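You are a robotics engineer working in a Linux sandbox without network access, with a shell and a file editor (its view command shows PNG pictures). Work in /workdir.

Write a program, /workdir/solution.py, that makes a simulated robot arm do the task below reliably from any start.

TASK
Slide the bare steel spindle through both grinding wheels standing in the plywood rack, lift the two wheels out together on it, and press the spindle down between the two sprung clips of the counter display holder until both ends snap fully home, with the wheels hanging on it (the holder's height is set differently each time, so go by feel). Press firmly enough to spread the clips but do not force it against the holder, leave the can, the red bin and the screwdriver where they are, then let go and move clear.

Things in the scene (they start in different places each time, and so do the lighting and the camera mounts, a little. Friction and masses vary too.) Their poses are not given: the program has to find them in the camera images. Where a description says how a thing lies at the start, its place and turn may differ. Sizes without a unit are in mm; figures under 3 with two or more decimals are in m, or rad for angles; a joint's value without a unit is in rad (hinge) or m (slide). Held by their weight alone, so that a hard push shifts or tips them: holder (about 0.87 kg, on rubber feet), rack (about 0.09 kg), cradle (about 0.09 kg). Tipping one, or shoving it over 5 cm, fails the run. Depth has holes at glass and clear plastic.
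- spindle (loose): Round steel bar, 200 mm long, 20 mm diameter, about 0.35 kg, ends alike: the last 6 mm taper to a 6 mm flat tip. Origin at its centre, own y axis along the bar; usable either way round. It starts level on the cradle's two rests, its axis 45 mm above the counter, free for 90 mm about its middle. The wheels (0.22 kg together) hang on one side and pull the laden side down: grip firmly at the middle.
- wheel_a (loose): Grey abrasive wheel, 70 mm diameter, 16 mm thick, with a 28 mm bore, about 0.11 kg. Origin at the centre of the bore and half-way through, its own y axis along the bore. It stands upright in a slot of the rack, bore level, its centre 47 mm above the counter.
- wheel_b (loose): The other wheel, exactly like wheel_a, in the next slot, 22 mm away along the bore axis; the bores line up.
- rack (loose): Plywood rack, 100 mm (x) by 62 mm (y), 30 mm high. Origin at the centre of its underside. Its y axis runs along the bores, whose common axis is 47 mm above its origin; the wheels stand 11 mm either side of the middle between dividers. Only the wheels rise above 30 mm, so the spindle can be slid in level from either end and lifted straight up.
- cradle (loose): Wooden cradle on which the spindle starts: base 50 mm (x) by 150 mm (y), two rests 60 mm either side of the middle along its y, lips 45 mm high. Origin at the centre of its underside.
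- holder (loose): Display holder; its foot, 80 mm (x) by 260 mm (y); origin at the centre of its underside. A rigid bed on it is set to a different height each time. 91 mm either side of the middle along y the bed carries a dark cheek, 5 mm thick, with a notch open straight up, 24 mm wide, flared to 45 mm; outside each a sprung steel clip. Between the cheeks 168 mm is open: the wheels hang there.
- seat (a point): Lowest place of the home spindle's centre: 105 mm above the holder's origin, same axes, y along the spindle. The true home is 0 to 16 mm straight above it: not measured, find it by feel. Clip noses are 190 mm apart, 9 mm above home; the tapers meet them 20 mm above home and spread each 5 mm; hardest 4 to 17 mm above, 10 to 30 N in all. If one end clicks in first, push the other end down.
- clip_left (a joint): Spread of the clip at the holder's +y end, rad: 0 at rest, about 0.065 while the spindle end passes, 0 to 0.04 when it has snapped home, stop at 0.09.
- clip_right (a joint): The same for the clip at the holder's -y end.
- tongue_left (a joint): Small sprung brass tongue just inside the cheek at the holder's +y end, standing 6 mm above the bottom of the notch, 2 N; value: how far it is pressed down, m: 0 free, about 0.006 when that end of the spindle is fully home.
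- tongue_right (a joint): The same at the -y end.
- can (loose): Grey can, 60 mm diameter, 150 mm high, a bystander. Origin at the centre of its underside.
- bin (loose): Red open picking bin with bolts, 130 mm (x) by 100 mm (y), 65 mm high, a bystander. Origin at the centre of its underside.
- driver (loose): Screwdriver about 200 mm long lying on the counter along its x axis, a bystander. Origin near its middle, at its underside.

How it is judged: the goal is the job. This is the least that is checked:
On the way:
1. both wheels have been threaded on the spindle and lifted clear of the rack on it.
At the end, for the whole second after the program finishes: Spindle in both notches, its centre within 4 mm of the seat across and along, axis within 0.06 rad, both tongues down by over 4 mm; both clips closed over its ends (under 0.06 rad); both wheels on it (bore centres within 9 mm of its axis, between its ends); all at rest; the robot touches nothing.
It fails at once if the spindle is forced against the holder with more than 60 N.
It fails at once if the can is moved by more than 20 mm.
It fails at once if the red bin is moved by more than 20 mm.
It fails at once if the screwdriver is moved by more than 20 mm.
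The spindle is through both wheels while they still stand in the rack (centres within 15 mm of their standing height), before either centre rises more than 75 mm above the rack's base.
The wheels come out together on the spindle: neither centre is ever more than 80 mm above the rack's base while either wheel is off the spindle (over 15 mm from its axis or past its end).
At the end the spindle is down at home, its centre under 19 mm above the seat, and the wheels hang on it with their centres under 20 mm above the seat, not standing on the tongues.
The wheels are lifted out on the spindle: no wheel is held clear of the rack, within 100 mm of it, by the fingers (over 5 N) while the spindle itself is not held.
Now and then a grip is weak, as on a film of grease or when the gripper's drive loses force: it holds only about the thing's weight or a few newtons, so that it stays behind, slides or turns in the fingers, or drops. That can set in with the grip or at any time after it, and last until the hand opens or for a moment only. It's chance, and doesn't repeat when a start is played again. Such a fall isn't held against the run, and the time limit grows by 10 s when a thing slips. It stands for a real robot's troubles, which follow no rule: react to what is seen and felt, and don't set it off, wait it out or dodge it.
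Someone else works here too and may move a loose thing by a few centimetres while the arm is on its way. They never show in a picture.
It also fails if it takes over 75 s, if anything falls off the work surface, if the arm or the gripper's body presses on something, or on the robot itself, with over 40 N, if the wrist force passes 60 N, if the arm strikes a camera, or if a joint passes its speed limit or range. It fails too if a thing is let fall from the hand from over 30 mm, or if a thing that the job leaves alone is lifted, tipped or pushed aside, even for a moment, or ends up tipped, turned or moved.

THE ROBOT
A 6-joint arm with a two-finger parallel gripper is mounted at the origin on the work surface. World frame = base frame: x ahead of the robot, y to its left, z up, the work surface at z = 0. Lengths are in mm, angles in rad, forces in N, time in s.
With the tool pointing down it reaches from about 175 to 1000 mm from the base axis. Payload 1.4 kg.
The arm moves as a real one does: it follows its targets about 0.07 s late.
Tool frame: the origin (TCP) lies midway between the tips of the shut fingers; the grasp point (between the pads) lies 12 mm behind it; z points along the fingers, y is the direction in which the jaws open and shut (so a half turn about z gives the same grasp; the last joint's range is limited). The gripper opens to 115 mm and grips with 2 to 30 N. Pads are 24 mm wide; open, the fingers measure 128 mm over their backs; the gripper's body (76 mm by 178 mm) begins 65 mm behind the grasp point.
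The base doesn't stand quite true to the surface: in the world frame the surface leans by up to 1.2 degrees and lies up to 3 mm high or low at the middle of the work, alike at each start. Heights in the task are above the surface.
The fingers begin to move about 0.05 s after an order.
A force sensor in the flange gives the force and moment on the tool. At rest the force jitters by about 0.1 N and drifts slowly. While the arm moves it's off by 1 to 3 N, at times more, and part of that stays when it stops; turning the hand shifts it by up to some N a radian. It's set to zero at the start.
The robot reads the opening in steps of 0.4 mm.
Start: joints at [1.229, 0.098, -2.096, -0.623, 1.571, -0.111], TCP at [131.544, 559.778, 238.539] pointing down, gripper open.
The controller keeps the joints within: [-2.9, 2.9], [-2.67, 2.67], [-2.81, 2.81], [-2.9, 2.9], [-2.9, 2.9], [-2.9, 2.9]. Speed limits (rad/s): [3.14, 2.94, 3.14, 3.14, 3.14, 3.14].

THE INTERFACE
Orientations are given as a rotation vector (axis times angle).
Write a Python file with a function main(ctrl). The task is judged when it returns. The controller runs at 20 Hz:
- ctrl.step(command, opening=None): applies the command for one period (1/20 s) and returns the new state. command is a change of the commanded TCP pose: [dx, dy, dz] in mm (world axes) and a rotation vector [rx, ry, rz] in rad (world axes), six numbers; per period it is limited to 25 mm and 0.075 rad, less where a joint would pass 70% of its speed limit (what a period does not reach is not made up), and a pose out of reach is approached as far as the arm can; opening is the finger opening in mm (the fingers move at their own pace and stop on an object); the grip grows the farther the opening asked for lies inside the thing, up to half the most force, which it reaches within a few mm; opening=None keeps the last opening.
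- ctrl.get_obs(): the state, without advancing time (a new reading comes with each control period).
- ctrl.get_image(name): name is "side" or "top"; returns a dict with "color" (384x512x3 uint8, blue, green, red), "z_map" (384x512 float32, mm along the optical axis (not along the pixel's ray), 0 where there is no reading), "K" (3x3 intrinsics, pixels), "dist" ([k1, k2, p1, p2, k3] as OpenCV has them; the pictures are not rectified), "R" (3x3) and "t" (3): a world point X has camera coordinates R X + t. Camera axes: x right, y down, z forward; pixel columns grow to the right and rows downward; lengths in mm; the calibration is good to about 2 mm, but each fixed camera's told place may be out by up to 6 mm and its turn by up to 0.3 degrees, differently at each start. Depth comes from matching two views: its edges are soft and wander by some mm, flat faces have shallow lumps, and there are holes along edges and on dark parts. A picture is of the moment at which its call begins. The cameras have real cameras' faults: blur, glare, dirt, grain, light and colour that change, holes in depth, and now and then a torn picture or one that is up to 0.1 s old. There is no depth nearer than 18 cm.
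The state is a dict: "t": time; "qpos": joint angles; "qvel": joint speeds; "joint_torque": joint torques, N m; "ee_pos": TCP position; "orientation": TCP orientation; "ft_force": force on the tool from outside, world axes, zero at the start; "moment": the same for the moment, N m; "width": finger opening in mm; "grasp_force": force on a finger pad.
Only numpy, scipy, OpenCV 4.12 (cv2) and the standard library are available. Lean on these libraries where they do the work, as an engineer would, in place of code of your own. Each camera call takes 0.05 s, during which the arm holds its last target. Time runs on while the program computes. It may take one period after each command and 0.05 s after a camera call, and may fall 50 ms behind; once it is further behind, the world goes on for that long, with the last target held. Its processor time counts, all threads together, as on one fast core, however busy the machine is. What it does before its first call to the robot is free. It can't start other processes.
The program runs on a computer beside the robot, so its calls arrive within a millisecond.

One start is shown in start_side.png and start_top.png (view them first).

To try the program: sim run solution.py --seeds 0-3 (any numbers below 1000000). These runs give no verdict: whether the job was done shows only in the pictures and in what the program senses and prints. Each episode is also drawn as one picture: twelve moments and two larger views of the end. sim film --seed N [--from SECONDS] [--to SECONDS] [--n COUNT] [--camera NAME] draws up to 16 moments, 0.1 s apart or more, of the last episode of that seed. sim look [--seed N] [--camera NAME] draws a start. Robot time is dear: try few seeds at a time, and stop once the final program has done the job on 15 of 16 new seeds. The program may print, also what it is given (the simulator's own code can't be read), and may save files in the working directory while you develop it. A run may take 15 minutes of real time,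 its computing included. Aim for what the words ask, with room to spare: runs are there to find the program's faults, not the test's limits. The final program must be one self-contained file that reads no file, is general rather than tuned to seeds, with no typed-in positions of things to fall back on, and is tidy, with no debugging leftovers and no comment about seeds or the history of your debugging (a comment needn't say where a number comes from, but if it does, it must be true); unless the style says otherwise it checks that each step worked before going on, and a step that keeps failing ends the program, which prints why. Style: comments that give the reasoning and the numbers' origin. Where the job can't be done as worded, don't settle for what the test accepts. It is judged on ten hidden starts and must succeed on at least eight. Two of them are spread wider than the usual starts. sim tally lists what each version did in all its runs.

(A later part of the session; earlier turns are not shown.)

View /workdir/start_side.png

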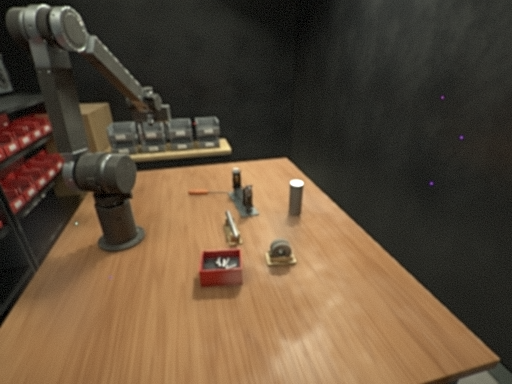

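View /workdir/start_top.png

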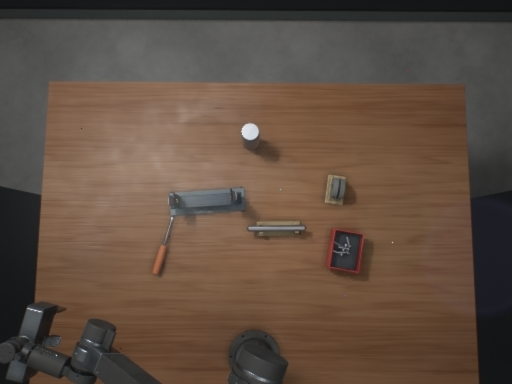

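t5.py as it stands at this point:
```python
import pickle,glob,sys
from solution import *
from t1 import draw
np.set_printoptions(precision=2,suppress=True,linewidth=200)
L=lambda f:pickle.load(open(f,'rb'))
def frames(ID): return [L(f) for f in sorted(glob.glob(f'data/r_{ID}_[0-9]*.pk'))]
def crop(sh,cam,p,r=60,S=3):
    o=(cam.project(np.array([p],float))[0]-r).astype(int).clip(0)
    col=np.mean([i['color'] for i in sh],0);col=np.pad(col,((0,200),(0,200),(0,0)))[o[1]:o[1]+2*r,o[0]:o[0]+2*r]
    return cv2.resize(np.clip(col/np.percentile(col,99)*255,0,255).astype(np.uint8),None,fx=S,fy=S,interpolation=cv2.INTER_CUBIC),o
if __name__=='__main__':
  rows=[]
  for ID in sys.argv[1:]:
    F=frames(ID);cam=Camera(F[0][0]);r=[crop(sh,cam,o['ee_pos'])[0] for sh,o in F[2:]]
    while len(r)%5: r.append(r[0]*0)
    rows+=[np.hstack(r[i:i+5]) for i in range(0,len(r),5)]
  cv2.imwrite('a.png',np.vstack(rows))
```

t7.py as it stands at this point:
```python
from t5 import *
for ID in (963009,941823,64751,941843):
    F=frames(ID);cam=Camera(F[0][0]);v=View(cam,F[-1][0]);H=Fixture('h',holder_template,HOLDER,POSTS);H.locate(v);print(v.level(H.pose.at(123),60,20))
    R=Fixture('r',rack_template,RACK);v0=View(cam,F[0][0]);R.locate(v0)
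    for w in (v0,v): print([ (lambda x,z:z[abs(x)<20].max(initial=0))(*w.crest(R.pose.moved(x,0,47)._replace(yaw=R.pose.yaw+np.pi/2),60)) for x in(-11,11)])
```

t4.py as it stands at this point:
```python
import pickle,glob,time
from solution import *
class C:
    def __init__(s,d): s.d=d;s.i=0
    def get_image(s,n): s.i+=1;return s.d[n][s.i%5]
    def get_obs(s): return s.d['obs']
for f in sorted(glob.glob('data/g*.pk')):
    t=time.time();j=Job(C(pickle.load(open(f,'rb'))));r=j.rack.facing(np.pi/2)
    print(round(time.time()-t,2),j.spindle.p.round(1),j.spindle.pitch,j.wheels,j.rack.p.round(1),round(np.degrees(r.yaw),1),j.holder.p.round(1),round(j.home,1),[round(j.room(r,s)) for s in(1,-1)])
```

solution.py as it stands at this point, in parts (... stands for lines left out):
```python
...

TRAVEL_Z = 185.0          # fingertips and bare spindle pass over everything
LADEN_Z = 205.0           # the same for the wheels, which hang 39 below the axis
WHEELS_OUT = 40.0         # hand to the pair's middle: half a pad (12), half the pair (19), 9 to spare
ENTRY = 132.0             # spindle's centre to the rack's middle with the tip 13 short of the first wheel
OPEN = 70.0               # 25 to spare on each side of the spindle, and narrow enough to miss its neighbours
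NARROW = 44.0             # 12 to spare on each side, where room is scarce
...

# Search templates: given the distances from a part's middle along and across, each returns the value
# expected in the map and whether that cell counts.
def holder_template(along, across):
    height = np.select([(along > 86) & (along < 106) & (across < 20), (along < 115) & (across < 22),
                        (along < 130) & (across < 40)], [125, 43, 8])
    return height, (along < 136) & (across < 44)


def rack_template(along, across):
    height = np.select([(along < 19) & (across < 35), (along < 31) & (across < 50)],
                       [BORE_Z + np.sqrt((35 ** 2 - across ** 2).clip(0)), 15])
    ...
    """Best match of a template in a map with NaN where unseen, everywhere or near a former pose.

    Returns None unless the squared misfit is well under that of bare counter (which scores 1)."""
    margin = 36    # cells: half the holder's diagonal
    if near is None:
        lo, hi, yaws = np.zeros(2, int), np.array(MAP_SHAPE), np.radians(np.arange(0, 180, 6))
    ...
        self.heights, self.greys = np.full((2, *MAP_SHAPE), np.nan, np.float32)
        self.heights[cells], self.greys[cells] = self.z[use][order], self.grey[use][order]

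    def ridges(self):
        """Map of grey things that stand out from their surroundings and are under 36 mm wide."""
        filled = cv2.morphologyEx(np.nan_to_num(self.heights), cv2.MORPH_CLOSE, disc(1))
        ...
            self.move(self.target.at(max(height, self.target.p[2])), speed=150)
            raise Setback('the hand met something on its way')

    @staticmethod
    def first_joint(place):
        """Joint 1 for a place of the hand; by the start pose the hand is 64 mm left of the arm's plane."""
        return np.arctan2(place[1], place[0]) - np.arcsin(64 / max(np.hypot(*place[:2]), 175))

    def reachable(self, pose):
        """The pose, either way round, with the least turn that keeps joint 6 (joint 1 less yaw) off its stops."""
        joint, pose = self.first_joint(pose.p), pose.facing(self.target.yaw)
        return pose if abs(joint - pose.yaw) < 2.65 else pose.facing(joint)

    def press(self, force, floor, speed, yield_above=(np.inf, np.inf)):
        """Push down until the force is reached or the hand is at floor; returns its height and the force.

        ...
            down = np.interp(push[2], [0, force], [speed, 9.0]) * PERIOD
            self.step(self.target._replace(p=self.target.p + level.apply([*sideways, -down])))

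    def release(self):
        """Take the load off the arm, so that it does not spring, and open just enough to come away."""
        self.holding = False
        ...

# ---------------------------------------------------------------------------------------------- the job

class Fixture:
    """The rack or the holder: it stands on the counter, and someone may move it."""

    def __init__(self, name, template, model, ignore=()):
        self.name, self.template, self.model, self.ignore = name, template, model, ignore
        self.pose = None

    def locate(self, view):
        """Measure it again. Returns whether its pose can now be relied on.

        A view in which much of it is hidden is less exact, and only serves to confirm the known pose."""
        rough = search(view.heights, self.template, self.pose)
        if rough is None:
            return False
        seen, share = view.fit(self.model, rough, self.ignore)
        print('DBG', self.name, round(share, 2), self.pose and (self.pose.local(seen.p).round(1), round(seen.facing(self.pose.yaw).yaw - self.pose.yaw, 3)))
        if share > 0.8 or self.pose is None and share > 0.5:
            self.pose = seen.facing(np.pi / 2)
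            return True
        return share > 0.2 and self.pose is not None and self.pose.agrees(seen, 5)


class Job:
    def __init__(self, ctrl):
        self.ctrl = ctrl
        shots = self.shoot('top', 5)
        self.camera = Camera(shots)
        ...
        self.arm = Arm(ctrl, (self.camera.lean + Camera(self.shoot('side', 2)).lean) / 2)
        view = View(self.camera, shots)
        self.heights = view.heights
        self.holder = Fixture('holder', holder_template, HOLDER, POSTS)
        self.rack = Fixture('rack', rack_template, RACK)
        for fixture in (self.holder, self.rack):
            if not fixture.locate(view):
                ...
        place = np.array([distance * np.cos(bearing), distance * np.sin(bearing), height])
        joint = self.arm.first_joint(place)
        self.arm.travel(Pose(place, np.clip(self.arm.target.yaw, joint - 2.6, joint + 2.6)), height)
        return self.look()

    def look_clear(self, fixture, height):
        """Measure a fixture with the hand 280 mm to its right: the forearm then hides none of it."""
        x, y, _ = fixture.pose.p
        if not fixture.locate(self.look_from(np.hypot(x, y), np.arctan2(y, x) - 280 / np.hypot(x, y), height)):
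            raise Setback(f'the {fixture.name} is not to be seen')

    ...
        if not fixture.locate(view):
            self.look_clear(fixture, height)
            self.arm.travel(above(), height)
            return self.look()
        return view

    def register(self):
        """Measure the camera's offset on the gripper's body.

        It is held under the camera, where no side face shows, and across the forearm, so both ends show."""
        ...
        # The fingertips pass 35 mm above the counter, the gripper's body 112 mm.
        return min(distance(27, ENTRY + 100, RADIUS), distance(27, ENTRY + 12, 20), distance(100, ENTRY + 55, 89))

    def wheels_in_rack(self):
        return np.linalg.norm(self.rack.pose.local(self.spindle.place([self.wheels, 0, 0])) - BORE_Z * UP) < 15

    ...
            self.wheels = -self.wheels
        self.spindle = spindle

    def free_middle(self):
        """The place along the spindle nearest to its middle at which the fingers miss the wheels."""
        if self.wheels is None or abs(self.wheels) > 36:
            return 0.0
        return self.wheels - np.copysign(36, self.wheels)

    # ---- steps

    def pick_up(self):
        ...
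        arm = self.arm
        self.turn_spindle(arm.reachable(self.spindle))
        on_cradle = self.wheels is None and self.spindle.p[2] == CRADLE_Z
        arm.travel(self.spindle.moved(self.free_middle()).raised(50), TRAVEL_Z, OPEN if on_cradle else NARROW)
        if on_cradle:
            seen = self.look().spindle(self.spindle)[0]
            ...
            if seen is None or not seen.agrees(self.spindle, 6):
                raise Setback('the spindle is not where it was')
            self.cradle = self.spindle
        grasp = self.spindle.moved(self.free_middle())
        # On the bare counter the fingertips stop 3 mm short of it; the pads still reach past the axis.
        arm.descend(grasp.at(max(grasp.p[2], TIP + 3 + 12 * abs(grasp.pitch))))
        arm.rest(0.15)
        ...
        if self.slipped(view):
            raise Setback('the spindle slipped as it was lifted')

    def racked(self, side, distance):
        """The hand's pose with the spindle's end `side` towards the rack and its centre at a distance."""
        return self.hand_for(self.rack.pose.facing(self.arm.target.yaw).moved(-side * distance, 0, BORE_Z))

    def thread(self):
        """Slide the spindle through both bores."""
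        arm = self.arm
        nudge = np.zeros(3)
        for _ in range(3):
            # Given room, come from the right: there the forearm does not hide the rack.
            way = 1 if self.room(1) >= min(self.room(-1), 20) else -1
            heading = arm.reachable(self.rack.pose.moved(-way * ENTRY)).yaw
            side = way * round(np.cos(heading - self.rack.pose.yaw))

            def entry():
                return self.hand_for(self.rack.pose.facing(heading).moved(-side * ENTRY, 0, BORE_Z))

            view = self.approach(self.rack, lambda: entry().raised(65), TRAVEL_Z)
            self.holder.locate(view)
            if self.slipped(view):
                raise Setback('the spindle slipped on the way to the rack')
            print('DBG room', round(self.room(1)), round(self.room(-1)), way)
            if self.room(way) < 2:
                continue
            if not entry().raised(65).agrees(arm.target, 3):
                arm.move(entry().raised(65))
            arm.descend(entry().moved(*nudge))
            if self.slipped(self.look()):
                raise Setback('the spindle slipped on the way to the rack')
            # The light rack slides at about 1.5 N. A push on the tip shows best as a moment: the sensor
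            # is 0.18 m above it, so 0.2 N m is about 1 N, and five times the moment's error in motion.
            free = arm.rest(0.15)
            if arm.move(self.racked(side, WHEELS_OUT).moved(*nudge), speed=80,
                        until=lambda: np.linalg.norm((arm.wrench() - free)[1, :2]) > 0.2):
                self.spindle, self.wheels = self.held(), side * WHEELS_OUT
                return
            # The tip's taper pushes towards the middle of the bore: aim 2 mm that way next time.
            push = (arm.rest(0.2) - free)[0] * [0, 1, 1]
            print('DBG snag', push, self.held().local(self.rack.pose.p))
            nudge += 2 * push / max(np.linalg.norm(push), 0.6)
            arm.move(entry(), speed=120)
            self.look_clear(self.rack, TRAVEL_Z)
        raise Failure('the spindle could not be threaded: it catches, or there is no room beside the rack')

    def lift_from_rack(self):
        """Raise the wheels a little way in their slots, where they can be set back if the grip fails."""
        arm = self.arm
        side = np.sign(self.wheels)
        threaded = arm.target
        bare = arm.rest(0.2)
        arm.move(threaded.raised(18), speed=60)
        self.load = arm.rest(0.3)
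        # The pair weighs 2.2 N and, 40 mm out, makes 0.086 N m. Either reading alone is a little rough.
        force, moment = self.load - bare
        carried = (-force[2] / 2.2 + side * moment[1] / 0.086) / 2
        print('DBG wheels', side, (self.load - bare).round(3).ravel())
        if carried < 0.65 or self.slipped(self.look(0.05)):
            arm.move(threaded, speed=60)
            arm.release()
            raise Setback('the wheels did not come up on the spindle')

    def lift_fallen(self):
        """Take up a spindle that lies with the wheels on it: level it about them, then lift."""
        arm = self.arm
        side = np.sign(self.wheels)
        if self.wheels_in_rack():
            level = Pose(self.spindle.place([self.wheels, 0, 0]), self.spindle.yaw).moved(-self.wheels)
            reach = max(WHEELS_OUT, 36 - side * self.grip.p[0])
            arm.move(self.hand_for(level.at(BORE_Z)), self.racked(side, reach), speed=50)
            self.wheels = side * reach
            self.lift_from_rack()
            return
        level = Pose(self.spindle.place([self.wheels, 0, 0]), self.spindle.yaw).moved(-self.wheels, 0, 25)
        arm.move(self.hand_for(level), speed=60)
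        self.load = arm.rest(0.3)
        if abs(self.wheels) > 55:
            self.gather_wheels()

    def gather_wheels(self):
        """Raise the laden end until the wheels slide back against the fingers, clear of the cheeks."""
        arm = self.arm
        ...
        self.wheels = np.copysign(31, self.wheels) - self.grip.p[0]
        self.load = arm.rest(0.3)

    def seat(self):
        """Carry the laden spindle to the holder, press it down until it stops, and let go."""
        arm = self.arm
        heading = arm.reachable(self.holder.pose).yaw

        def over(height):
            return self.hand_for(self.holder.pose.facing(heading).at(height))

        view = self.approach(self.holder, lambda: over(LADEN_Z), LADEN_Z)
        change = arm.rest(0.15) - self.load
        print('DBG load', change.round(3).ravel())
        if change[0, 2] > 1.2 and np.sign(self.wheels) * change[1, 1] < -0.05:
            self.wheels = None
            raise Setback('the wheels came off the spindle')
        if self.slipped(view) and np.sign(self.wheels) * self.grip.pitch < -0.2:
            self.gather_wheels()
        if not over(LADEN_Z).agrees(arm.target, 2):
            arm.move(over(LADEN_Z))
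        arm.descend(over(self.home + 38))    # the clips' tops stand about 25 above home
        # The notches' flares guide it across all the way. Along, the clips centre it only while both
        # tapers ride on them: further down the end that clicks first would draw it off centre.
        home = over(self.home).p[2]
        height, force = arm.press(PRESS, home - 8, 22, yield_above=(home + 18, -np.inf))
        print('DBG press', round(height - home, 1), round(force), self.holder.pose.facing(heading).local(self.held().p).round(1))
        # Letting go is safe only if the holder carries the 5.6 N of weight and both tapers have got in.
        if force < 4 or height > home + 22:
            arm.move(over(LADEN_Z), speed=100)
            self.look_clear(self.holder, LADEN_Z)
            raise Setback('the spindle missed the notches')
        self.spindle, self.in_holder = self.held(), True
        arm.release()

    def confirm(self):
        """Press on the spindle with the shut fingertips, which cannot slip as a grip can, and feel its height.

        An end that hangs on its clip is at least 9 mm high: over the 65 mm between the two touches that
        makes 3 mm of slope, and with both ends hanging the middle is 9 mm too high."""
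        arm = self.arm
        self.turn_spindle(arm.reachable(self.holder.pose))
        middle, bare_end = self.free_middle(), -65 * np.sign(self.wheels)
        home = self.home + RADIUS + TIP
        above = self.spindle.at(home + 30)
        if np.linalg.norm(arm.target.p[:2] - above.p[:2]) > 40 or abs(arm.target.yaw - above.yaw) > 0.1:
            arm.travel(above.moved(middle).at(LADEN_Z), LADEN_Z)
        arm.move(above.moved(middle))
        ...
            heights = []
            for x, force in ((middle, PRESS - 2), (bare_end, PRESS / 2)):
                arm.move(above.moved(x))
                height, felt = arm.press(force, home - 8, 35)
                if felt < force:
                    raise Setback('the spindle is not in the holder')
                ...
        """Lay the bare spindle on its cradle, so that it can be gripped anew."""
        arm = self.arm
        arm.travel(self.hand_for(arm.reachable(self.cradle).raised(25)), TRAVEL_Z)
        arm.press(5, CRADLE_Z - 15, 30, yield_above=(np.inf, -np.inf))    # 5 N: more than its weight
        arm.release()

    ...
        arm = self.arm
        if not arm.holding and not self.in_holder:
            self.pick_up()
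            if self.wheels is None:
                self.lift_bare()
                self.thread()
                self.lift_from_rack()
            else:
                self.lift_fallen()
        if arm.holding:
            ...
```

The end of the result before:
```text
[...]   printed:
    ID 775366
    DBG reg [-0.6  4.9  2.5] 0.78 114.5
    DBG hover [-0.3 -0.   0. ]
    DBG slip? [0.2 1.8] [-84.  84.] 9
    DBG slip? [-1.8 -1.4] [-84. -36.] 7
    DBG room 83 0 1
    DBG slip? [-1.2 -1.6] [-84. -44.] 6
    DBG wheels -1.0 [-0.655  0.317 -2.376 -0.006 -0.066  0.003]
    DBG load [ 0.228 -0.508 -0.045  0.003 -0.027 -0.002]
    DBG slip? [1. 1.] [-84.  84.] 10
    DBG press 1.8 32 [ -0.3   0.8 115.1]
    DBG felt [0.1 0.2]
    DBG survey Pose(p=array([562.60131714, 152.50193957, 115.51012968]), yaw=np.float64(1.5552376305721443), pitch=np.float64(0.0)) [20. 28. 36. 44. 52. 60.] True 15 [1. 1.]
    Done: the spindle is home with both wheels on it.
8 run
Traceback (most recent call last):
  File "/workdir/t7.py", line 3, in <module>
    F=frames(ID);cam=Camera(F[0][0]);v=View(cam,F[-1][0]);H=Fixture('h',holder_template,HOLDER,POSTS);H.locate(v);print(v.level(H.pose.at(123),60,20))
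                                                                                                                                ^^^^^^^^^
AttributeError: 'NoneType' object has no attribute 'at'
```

```bash
cd /workdir; sim film --seed 8 --from 18.5 --to 26 --n 12 --camera top; python3 - <<'E'
from t5 import *
log=L('data/r_557926_log.pk')
for t,o,op in log:
    if 18.6<o['t']<23.5 and int(o['t']*20)%3==0: print(t,round(o['t'],2),op,o['ee_pos'],o['ft_force'],o['moment'],round(o['width'],1))
E
```

View /workdir/pics/film_30_8.png

```text
picture: /workdir/pics/part_1_8.png
attempt/seat/approach/travel/move 18.75 None [497.21 309.48 188.79] [-0.11  0.47 -6.13] [ 0.03  0.07 -0.  ] 19.7
attempt/seat/approach/travel/move 18.9 None [493.76 322.36 188.53] [-0.11  1.3  -6.03] [0.05 0.08 0.  ] 19.7
attempt/seat/approach/look/rest 19.05 None [494.22 322.48 188.45] [-0.3   0.02 -5.95] [-0.09  0.02  0.  ] 19.7
attempt/seat/rest 19.51 None [495.08 321.94 188.37] [ 0.02  0.01 -5.85] [-0.09  0.03 -0.  ] 19.7
attempt/seat/descend/move 19.66 None [495.14 321.97 188.11] [-0.68 -0.04 -5.76] [-0.11  0.08  0.  ] 19.7
attempt/seat/descend/move 19.81 None [496.56 322.69 182.6 ] [ 0.26  0.53 -4.69] [-0.07 -0.   -0.01] 19.7
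attempt/seat/descend/move 19.96 None [494.97 321.83 165.53] [-0.34  0.14 -5.78] [-0.1   0.04 -0.  ] 19.7
attempt/seat/descend/move 20.11 None [494.33 321.28 149.12] [ 0.33  0.03 -5.5 ] [-0.09  0.02  0.  ] 19.7
attempt/seat/descend/move 20.26 None [494.43 321.19 139.6 ] [ 0.16  0.28 -6.17] [-0.11  0.03 -0.01] 19.7
attempt/seat/press/rest 20.41 None [494.79 321.31 139.26] [-0.13 -0.06 -5.48] [-0.15  0.06 -0.01] 19.7
attempt/seat/press 20.56 None [495.03 321.44 140.38] [-0.56 -0.09 -5.84] [-0.09  0.05 -0.  ] 19.7
attempt/seat/press 20.71 None [495.98 321.92 139.62] [-0.02  0.5  -5.35] [-0.14  0.04 -0.02] 19.7
attempt/seat/press 20.86 None [495.39 321.62 134.92] [ 0.24  0.6  -5.27] [-0.14  0.03  0.01] 19.7
attempt/seat/press 21.01 None [495.06 321.46 130.89] [-0.21  0.02 -4.25] [-0.13  0.02  0.01] 19.7
attempt/seat/press 21.16 None [495.12 321.51 127.75] [ 0.3   0.01 -4.9 ] [-0.15  0.01  0.01] 19.7
attempt/seat/press 21.31 None [495.11 321.42 124.49] [-0.04  0.46 -4.57] [-0.16  0.03  0.01] 19.7
attempt/seat/press 21.46 None [495.12 321.31 121.16] [-0.04  0.13 -5.13] [-0.17  0.04  0.  ] 19.7
attempt/seat/press 21.61 None [495.1  321.27 117.9 ] [-0.33 -0.02 -5.28] [-0.17  0.05 -0.  ] 19.7
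attempt/seat/press 21.76 None [495.1  321.25 114.67] [-0.01  0.36 -4.96] [-0.15  0.05 -0.01] 19.7
attempt/seat/press 21.91 None [495.09 321.17 111.41] [-0.35  0.1  -4.45] [-0.19  0.04 -0.  ] 19.7
attempt/seat/press 22.06 None [495.08 321.09 108.14] [ 0.09  0.15 -4.89] [-0.18  0.06  0.  ] 19.7
attempt/seat/press 22.21 None [495.23 321.23 105.05] [-0.32 -0.84 -3.91] [-0.13  0.04  0.01] 19.7
attempt/seat/press 22.36 None [495.5  321.32 102.16] [ 0.28  0.51 -3.82] [-0.07  0.03 -0.01] 19.7
attempt/seat/press 22.51 None [495.86 321.46  99.62] [0.37 3.41 0.04] [0.32 0.05 0.03] 19.7
attempt/seat/press 22.66 None [496.6  321.84  97.81] [0.52 4.9  5.38] [0.77 0.   0.05] 19.7
attempt/seat/press 22.81 None [497.38 321.87  96.56] [ 0.27  6.73 10.45] [1.18 0.01 0.04] 19.7
attempt/seat/press 22.96 None [498.04 321.84  95.79] [ 0.27  8.09 14.3 ] [ 1.47 -0.05  0.04] 19.7
attempt/seat/press 23.11 None [498.39 321.7   95.2 ] [-0.03  9.62 17.85] [ 1.72 -0.09  0.06] 19.7
attempt/seat/press 23.26 None [498.52 321.56  94.74] [ 1.02 10.6  21.02] [ 1.93 -0.19  0.1 ] 19.7
attempt/seat/press 23.41 None [498.84 321.62  94.51] [ 0.7  12.29 24.53] [ 2.22 -0.23  0.07] 19.7
```

```text
The path /workdir/pics/film_30_8.png does not exist. Please provide a valid path.
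```

View /workdir/pics/part_1_8.png

```bash
cd /workdir; ls pics; grep -A14 "^seed 8" out.txt | grep -e holder; python3 t5.py 557926 617765
```

View /workdir/a.png

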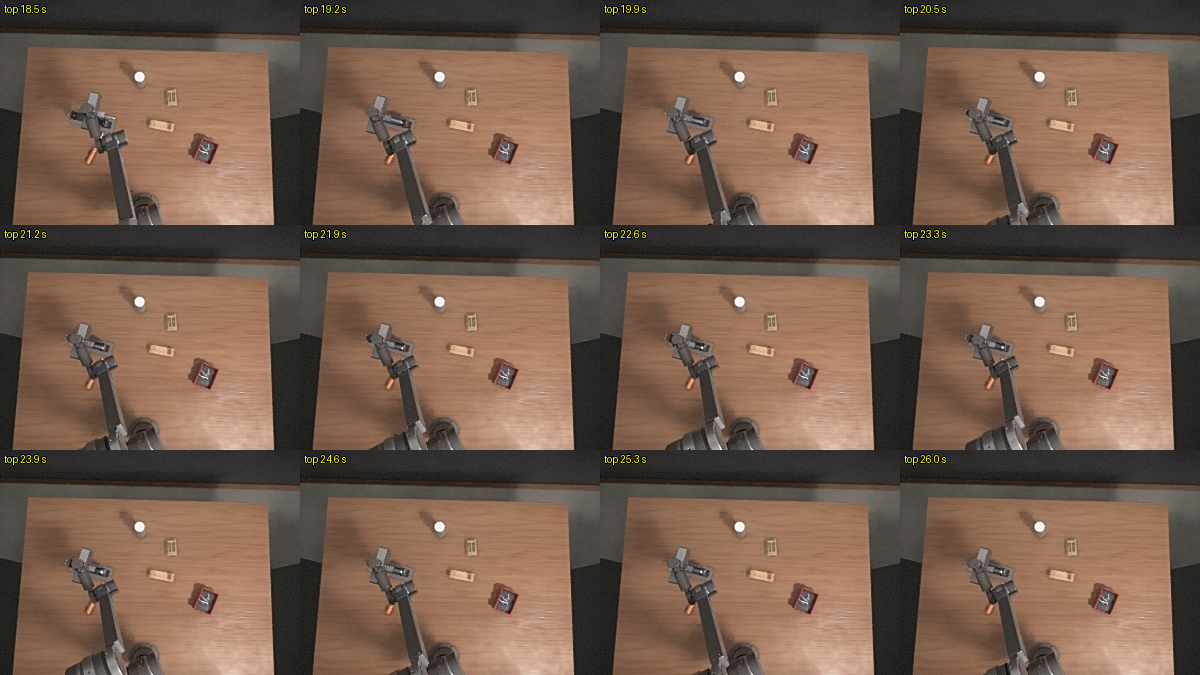

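```text
film_11_2.png
film_12_2.png
film_14_2.png
film_14_3.png
film_18_3.png
film_18_4.png
film_18_5.png
film_18_6.png
film_22_0.png
film_22_1.png
film_22_2.png
film_22_3.png
film_26_2.png
film_26_4.png
film_26_5.png
film_26_6.png
film_34_10.png
film_34_11.png
film_34_12.png
film_34_13.png
film_34_14.png
film_34_7.png
film_34_8.png
film_34_9.png
look_1.png
part_0_1.png
part_1_8.png
  peaks (forces smoothed over 0.04 s; joint_speed as a share of its limit): {'wrist_N': 30.31, 'joint_speed': 0.45}; upsets: ['holder was moved 16 mm at 19.8 s']
    DBG holder 0.95 None
    DBG holder 0.94 (array([ 0.4, -0.1,  0. ]), np.float64(-0.003))
```

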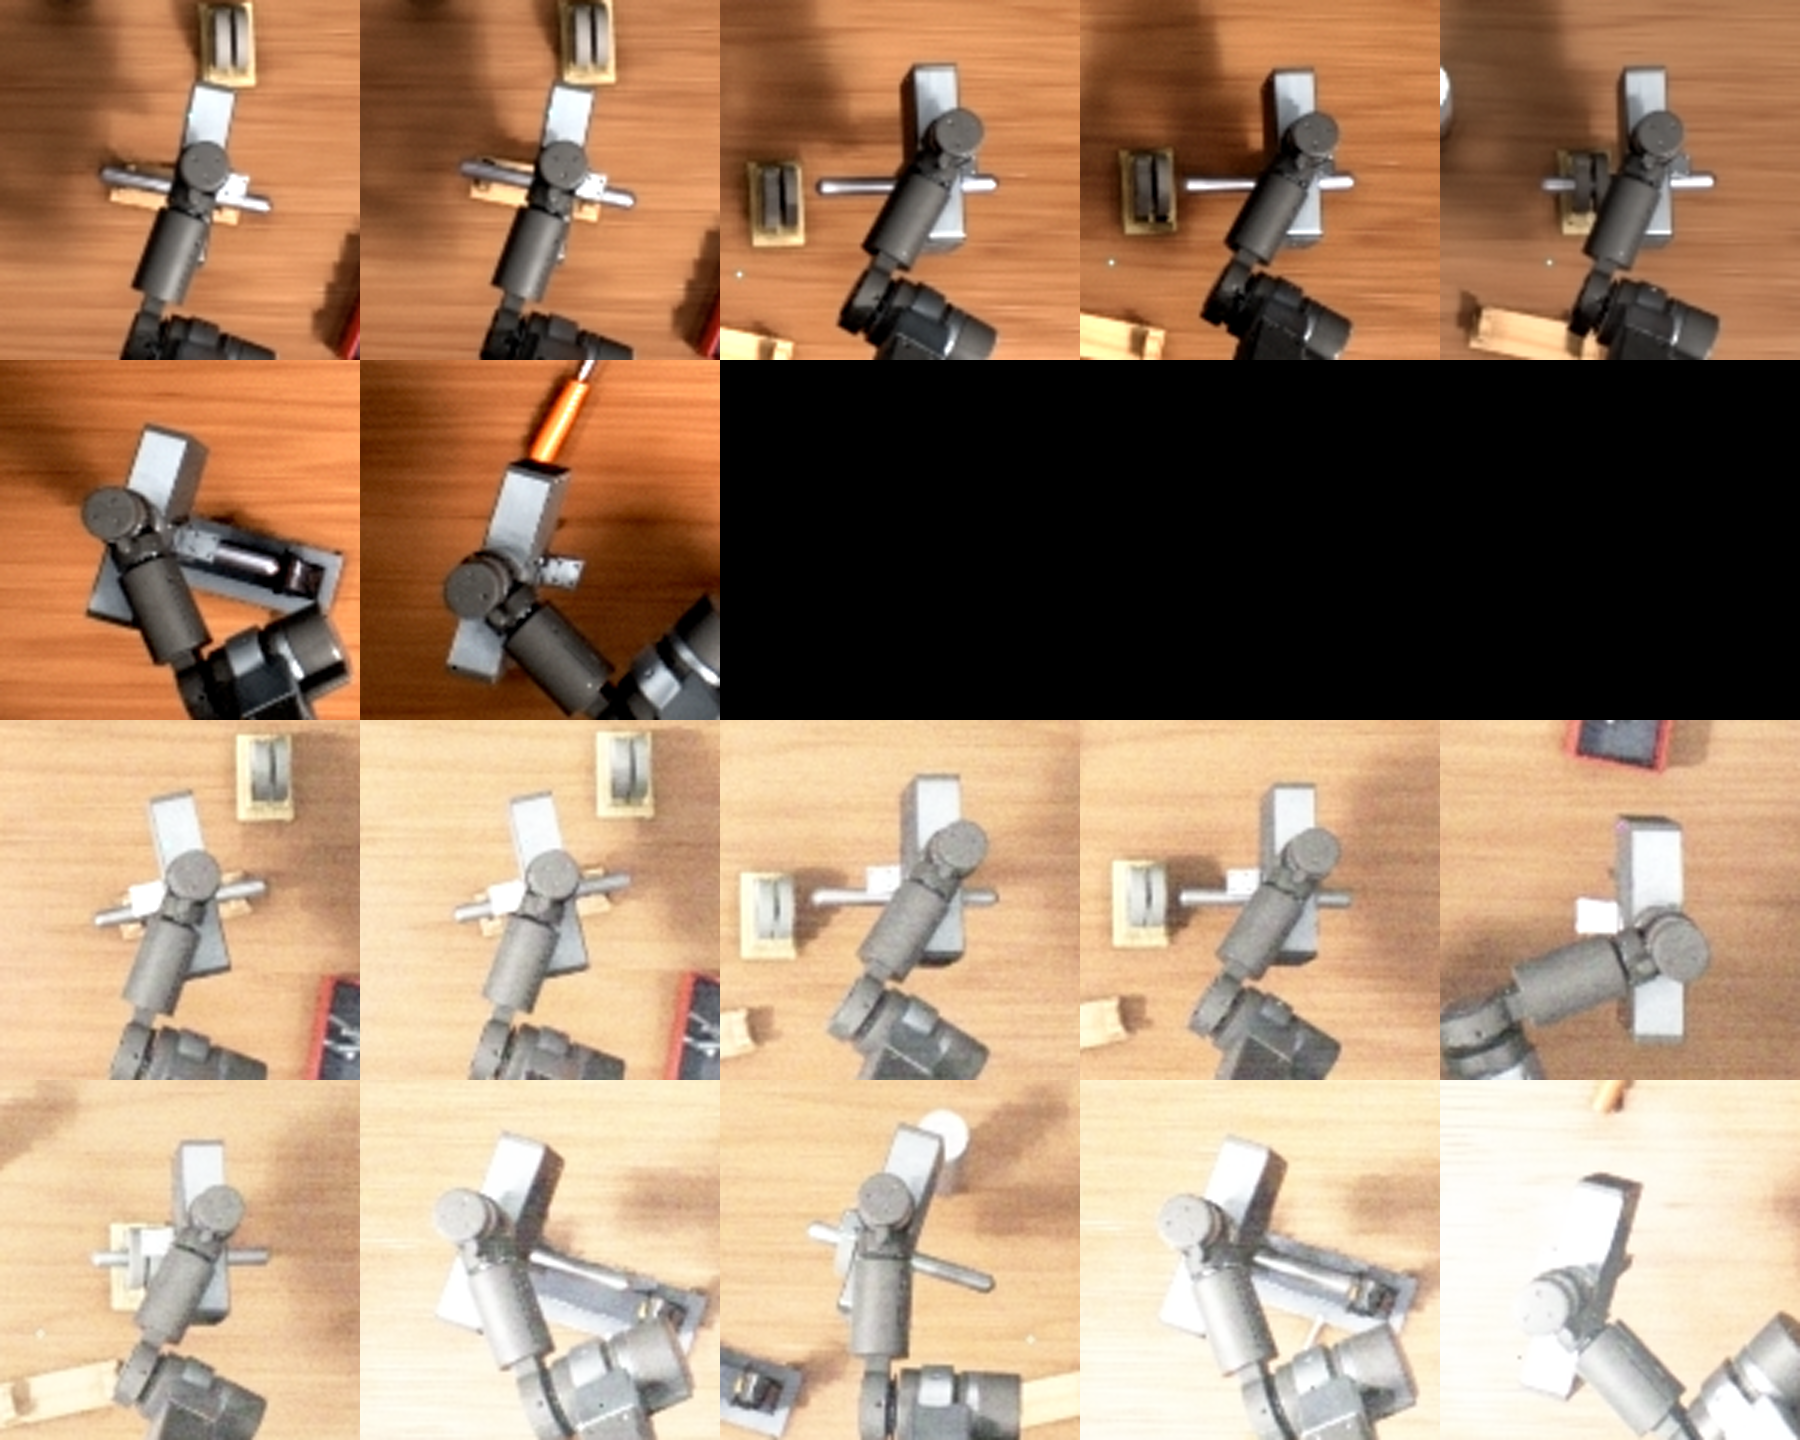

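```bash
cd /workdir; cat > edit.py <<'E'
s=open('solution.py').read()
def rep(a,b):
    global s
    assert s.count(a)==1,(a,s.count(a))
    s=s.replace(a,b)
def span(a,b,new):
    global s
    i=s.index(a);j=s.index(b,i);s=s[:i]+new+s[j:]
def save(): open('solution.py','w').write(s)
E
python3 - <<'E'
exec(open('edit.py').read())
rep("WHEELS_OUT = 40.0         # hand to the pair's middle: half a pad (12), half the pair (19), 9 to spare\n",
"""WHEELS_OUT = 38.0         # hand to the pair's middle: half a pad (12), half the pair (19), 7 to spare
# The pads were measured to resist only about 0.16 N m of twist, and the wheels make 0.08. Gripping this far
# towards their end, with the spindle's middle still between the pads, lets its own weight cancel 0.034.
GRIP_SHIFT = 10.0
""")
span("def holder_template","def rack_template",'''def foot_template(along, across):
    return 1.0 * ((along < 130) & (across < 40)), (along < 142) & (across < 52)


''')
rep("margin = 36    # cells: half the holder's diagonal","margin = 38    # cells: half the largest template's diagonal")
rep('''    def ridges(self):''','''    def plates(self):
        """Map of low grey things. Above 60 mm nothing counts, so that what is over the holder cannot mislead."""
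        return np.where(self.heights < 60, (self.heights > 3) & (self.greys > 0.6), np.nan)

    def ridges(self):''')
span("class Fixture:","class Job:",'''class Fixture:
    """The rack or the holder: it stands on the counter, and someone may move it."""

    def __init__(self, name, layer, template, model, ignore=()):
        self.name, self.layer, self.template, self.model, self.ignore = name, layer, template, model, ignore
        self.pose = None
        self.doubted = False    # last seen away from its pose, but not well enough to take the new one

    def locate(self, view):
        """Measure it again. Returns whether its pose can now be relied on.

        A view in which much of it is hidden is less exact, and only serves to confirm the known pose."""
        rough = search(self.layer(view), self.template, self.pose)
        seen, share = view.fit(self.model, rough, self.ignore) if rough else (None, 0.0)
        print('DBG', self.name, round(share, 2), self.pose and seen and (self.pose.local(seen.p).round(1), round(seen.facing(self.pose.yaw).yaw - self.pose.yaw, 3)))
        if share > (0.8 if self.pose else 0.5):
            self.pose, self.doubted = seen.facing(np.pi / 2), False
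            return True
        if self.pose is None or share < 0.15:
            return False
        self.doubted = not self.pose.agrees(seen, 5)
        return not self.doubted


''')
rep("Fixture('holder', holder_template, HOLDER, POSTS)","Fixture('holder', View.plates, foot_template, HOLDER, POSTS)")
rep("Fixture('rack', rack_template, RACK)","Fixture('rack', lambda view: view.heights, rack_template, RACK)")
rep('''    def wheels_in_rack(''','''    def plan_entry(self, yaw):
        """Choose how to thread, for a hand now at yaw: along the rack's x axis (1) or against it, the
        hand's heading there, and the end of the spindle (1 or -1) that goes first."""
        # Given room, come from the right: there the forearm does not hide the rack.
        way = 1 if self.room(1) >= min(self.room(-1), 20) else -1
        heading = Arm.reachable(self.rack.pose.moved(-way * ENTRY), yaw).yaw
        return way, heading, way * round(np.cos(heading - self.rack.pose.yaw))

    def wheels_in_rack(''')
span("    def reachable(","    def press(",'''    @staticmethod
    def reachable(pose, yaw):
        """The pose, either way round, with the least turn from yaw that keeps joint 6 off its stops.

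        With the hand pointing down, joint 6 is joint 1 less the hand's heading."""
        joint, pose = Arm.first_joint(pose.p), pose.facing(yaw)
        return pose if abs(joint - pose.yaw) < 2.65 else pose.facing(joint)

''')
import re
s=re.sub(r"arm\.reachable\((self\.(spindle|holder\.pose|cradle))\)",r"arm.reachable(\1, arm.target.yaw)",s)
span("    def free_middle(","    # ---- steps",'''    def beside_wheels(self, x):
        """The place along the spindle nearest to x, counted towards the wheels, at which the fingers miss them."""
        return np.sign(self.wheels) * min(x, abs(self.wheels) - WHEELS_OUT + 2)

''')
rep('''        arm.travel(self.spindle.moved(self.free_middle()).raised(50), TRAVEL_Z,''','''        if self.wheels is None:
            grasp = self.spindle.moved(GRIP_SHIFT * self.plan_entry(self.spindle.yaw)[2])
        else:
            grasp = self.spindle.moved(self.beside_wheels(GRIP_SHIFT))
        arm.travel(grasp.raised(50), TRAVEL_Z,''')
rep("        grasp = self.spindle.moved(self.free_middle())\n","")
rep("middle, bare_end = self.free_middle(),","middle, bare_end = self.beside_wheels(0),")
span("    def racked(","    def thread(",'''    def threaded(self, side):
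        """The hand's pose with the spindle's end `side` through the racked wheels; notes their place on it."""
        self.wheels = side * WHEELS_OUT - self.grip.p[0]
        return self.hand_for(self.rack.pose.facing(self.arm.target.yaw).moved(-self.wheels, 0, BORE_Z))

''')
span("    def thread(","    def lift_fallen(",'''    def thread(self):
        """Slide the spindle through both bores."""
        arm = self.arm
        nudge = np.zeros(3)
        for _ in range(3):
            way, heading, side = self.plan_entry(arm.target.yaw)

            def entry():
                return self.hand_for(self.rack.pose.facing(heading).moved(-side * ENTRY, 0, BORE_Z)).moved(*nudge)

            view = self.approach(self.rack, lambda: entry().raised(65), TRAVEL_Z)
            self.holder.locate(view)
            if self.slipped(view):
                raise Setback('the spindle slipped on the way to the rack')
            print('DBG room', round(self.room(1)), round(self.room(-1)), way, side, self.grip.p.round(1))
            if self.room(way) < 2:
                continue
            arm.descend(entry())
            view = self.look()
            if self.slipped(view):
                raise Setback('the spindle slipped on the way to the rack')
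            self.rack.locate(view)
            if self.rack.doubted or not entry().agrees(arm.target, 4):
                continue
            # The light rack slides at about 1.5 N. A push on the tip shows best as a moment: the sensor
            # is 0.18 m above it, so 0.2 N m is about 1 N, and five times the moment's error in motion.
            start, free = arm.target, arm.rest(0.15)
            if arm.move(self.threaded(side).moved(*nudge), speed=80,
                        until=lambda: np.linalg.norm((arm.wrench() - free)[1, :2]) > 0.2):
                return
            # The tip's taper pushes towards the middle of the bore: aim 2 mm that way next time.
            self.wheels = None
            push = (arm.rest(0.2) - free)[0] * [0, 1, 1]
            print('DBG snag', push, self.held().local(self.rack.pose.p))
            nudge += 2 * push / max(np.linalg.norm(push), 0.6)
            arm.move(start, speed=120)
            self.look_clear(self.rack, TRAVEL_Z)
        raise Failure('the spindle could not be threaded: it catches, or there is no room beside the rack')

    def lift_from_rack(self):
        """Raise the wheels a little way in their slots, where they can be set back if the grip fails."""
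        arm = self.arm
        start, bare = arm.target, arm.rest(0.3)
        arm.move(start.raised(18), speed=60)
        self.load = arm.rest(0.4)
        print('DBG wheels', self.wheels, (self.load - bare).round(3).ravel())
        # The pair weighs 2.2 N. If the spindle turns in a weak grip, much of that stays on the rack.
        if (bare - self.load)[0, 2] < 1.4 or self.slipped(self.look(0.05)):
            arm.move(start, speed=60)
            arm.release()
            raise Setback('the wheels did not come up on the spindle')

''')
span("    def lift_fallen(","    def gather_wheels(",'''    def lift_fallen(self):
        """Take up a spindle that lies with the wheels on it: level it about them, then lift."""
        arm = self.arm
        level = Pose(self.spindle.place([self.wheels, 0, 0]), self.spindle.yaw).moved(-self.wheels)
        if self.wheels_in_rack():
            arm.move(self.hand_for(level.at(BORE_Z)), self.threaded(np.sign(self.wheels)), speed=50)
            self.lift_from_rack()
            return
        arm.move(self.hand_for(level.raised(25)), speed=60)
        self.load = arm.rest(0.3)
        if abs(self.wheels) > 56:    # their outer face must stay well inside the tongue, at 84
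            self.gather_wheels()

''')
span("    def seat(","    def confirm(",'''    def seat(self):
        """Carry the laden spindle to the holder, press it down until it stops, and let go."""
        arm = self.arm
        heading = arm.reachable(self.holder.pose, arm.target.yaw).yaw

        def over(height):
            return self.hand_for(self.holder.pose.facing(heading).at(height))

        def start_again(reason):
            arm.move(arm.target.at(LADEN_Z), speed=120)
            self.look_clear(self.holder, LADEN_Z)
            raise Setback(reason)

        view = self.approach(self.holder, lambda: over(LADEN_Z), LADEN_Z)
        change = arm.rest(0.2) - self.load
        print('DBG load', change.round(3).ravel())
        if change[0, 2] > 1.5:
            self.wheels = None
            raise Setback('the wheels came off the spindle')
        if self.slipped(view) and np.sign(self.wheels) * self.grip.pitch < -0.2:
            self.gather_wheels()
        if not over(LADEN_Z).agrees(arm.target, 3):
            arm.move(over(LADEN_Z))
        # A last look from just over the clips, in case the holder was moved during the descent.
        arm.descend(over(self.home + 42))
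        self.holder.locate(self.look(0.1))
        if self.holder.doubted or not over(self.home + 42).agrees(arm.target, 5):
            start_again('the holder has been moved')
        # Both tapers meet the clips about 20 mm above home. If only one end lands on something, the spindle
        # just turns in the fingers and the force stays low.
        home = over(self.home).p[2]
        height, force = arm.press(4.5, home + 14, 22, yield_above=(-np.inf, -np.inf))
        print('DBG meet', round(height - home, 1), round(force, 1))
        if force < 4.5 or height > home + 27:
            start_again('the spindle missed the clips')
        # From here the hand keeps its place along the spindle, or the end that clicks first would draw it
        # off centre. Across, the notches still guide it.
        height, force = arm.press(PRESS - force, home - 8, 22, yield_above=(np.inf, -np.inf))
        print('DBG press', round(height - home, 1), round(force), self.holder.pose.facing(heading).local(self.held().p).round(1))
        self.spindle, self.in_holder = self.held(), True
        arm.release()

''')
# press: tare passed in, yielding as flags
span("    def press(","    def release(",'''    def press(self, free, force, floor, speed, yielding=(False, False)):
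        """Push down until the force over `free` is reached or the hand is at floor; returns height and force.

        The arm bends sideways under load. Along each of the hand's x and y it either yields to side forces,
        so that ramps can guide it, or keeps its place."""
        level = Rotation.from_euler('z', self.target.yaw)
        place = level.inv().apply(self.pose().p)[:2]
        while True:
            push, now = (self.wrench() - free)[0], level.inv().apply(self.pose().p)
            # The arm gives by about 0.5 mm per N, so the target runs ahead of the hand, but never by 30 mm.
            if push[2] > force or now[2] < floor or self.target.p[2] < floor - 30:
                return now[2] + 0.04 * push[2], push[2]    # a hard stop was measured to give 0.04 mm per N
            side = np.sign(push[:2]) * (abs(push[:2]) - 0.6).clip(0)    # 0.6 N: the sensor's noise
            sideways = np.where(yielding, 0.2 * side, 0.3 * (place - now[:2])).clip(-1, 1)
            # Slowing as the force grows keeps the overshoot from the arm's lag to a few N.
            down = np.interp(push[2], [0, force], [speed, 9.0]) * PERIOD
            self.step(self.target._replace(p=self.target.p + level.apply([*sideways, -down])))

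''')
rep("        home = over(self.home).p[2]\n","        home, free = over(self.home).p[2], arm.rest(0.2)\n")
rep("arm.press(4.5, home + 14, 22, yield_above=(-np.inf, -np.inf))","arm.press(free, 4.5, home + 14, 22, yielding=(True, True))")
rep("arm.press(PRESS - force, home - 8, 22, yield_above=(np.inf, -np.inf))","arm.press(free, PRESS, home - 8, 22, yielding=(False, True))")
rep("arm.press(force, home - 8, 35)","arm.press(arm.rest(0.2), force, home - 8, 35)")
rep("arm.press(5, CRADLE_Z - 15, 30, yield_above=(np.inf, -np.inf))","arm.press(arm.rest(0.25), 5, CRADLE_Z - 15, 30, yielding=(False, True))")
rep('''            return self.look()
        return view
''','''            return self.look()
        if not above().agrees(self.arm.target, 3):
            self.arm.move(above())
            return self.look()
        return view
''')
save()
E
cat > t7.py <<'E'
from t5 import *
import re
for f in sorted(glob.glob('data/r_*_log.pk')):
    ID=f.split('_')[1];F=frames(ID);cam=Camera(F[0][0]);H=Fixture(ID,View.plates,foot_template,HOLDER,POSTS)
    for sh,o in F[:1]+F[-2:]: H.locate(View(cam,sh))
E
python3 t7.py; OMP_NUM_THREADS=1 python3 t4.py 2>&1 | tail -3
```

```text
DBG 1292 1.0 None
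DBG 1292 0.53 (array([ 0.4, -1.8,  0. ]), np.float64(0.006))
DBG 1292 0.89 (array([2. , 0.1, 0. ]), np.float64(0.006))
DBG 557926 0.95 None
DBG 557926 0.51 (array([ 0.2, -0.2,  0. ]), np.float64(-0.001))
DBG 557926 0.91 (array([15.2, -5.4,  0. ]), np.float64(0.005))
DBG 591977 1.0 None
DBG 591977 0.44 (array([ 0.2, -0.1,  0. ]), np.float64(-0.001))
DBG 591977 0.89 (array([-0. , -0.1,  0. ]), np.float64(-0.0))
DBG 617765 0.94 None
DBG 617765 0.46 (array([-17.6,  15.4,   0. ]), np.float64(0.001))
DBG 617765 0.86 (array([-17.8,  14.2,   0. ]), np.float64(-0.002))
DBG 653511 1.0 None
DBG 653511 0.27 (array([ 0.2, -0.6,  0. ]), np.float64(-0.002))
DBG 653511 0.89 (array([-0. , -0.3,  0. ]), np.float64(-0.0))
DBG 775366 1.0 None
DBG 775366 0.56 (array([ 0.1, -0.1,  0. ]), np.float64(0.002))
DBG 775366 0.9 (array([ 0.1, -0. ,  0. ]), np.float64(0.001))
DBG 850307 0.96 None
DBG 850307 0.5 (array([-22.8,  22.5,   0. ]), np.float64(-0.017))
DBG 850307 0.82 (array([-23.2,  23.5,   0. ]), np.float64(0.001))
DBG 876514 1.0 None
DBG 876514 0.51 (array([ 0. , -0.1,  0. ]), np.float64(-0.003))
DBG 876514 0.88 (array([ 0.2, -0.1,  0. ]), np.float64(0.002))
    t=time.time();j=Job(C(pickle.load(open(f,'rb'))));r=j.rack.facing(np.pi/2)
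                                                        ^^^^^^^^^^^^^
AttributeError: 'Fixture' object has no attribute 'facing'
```

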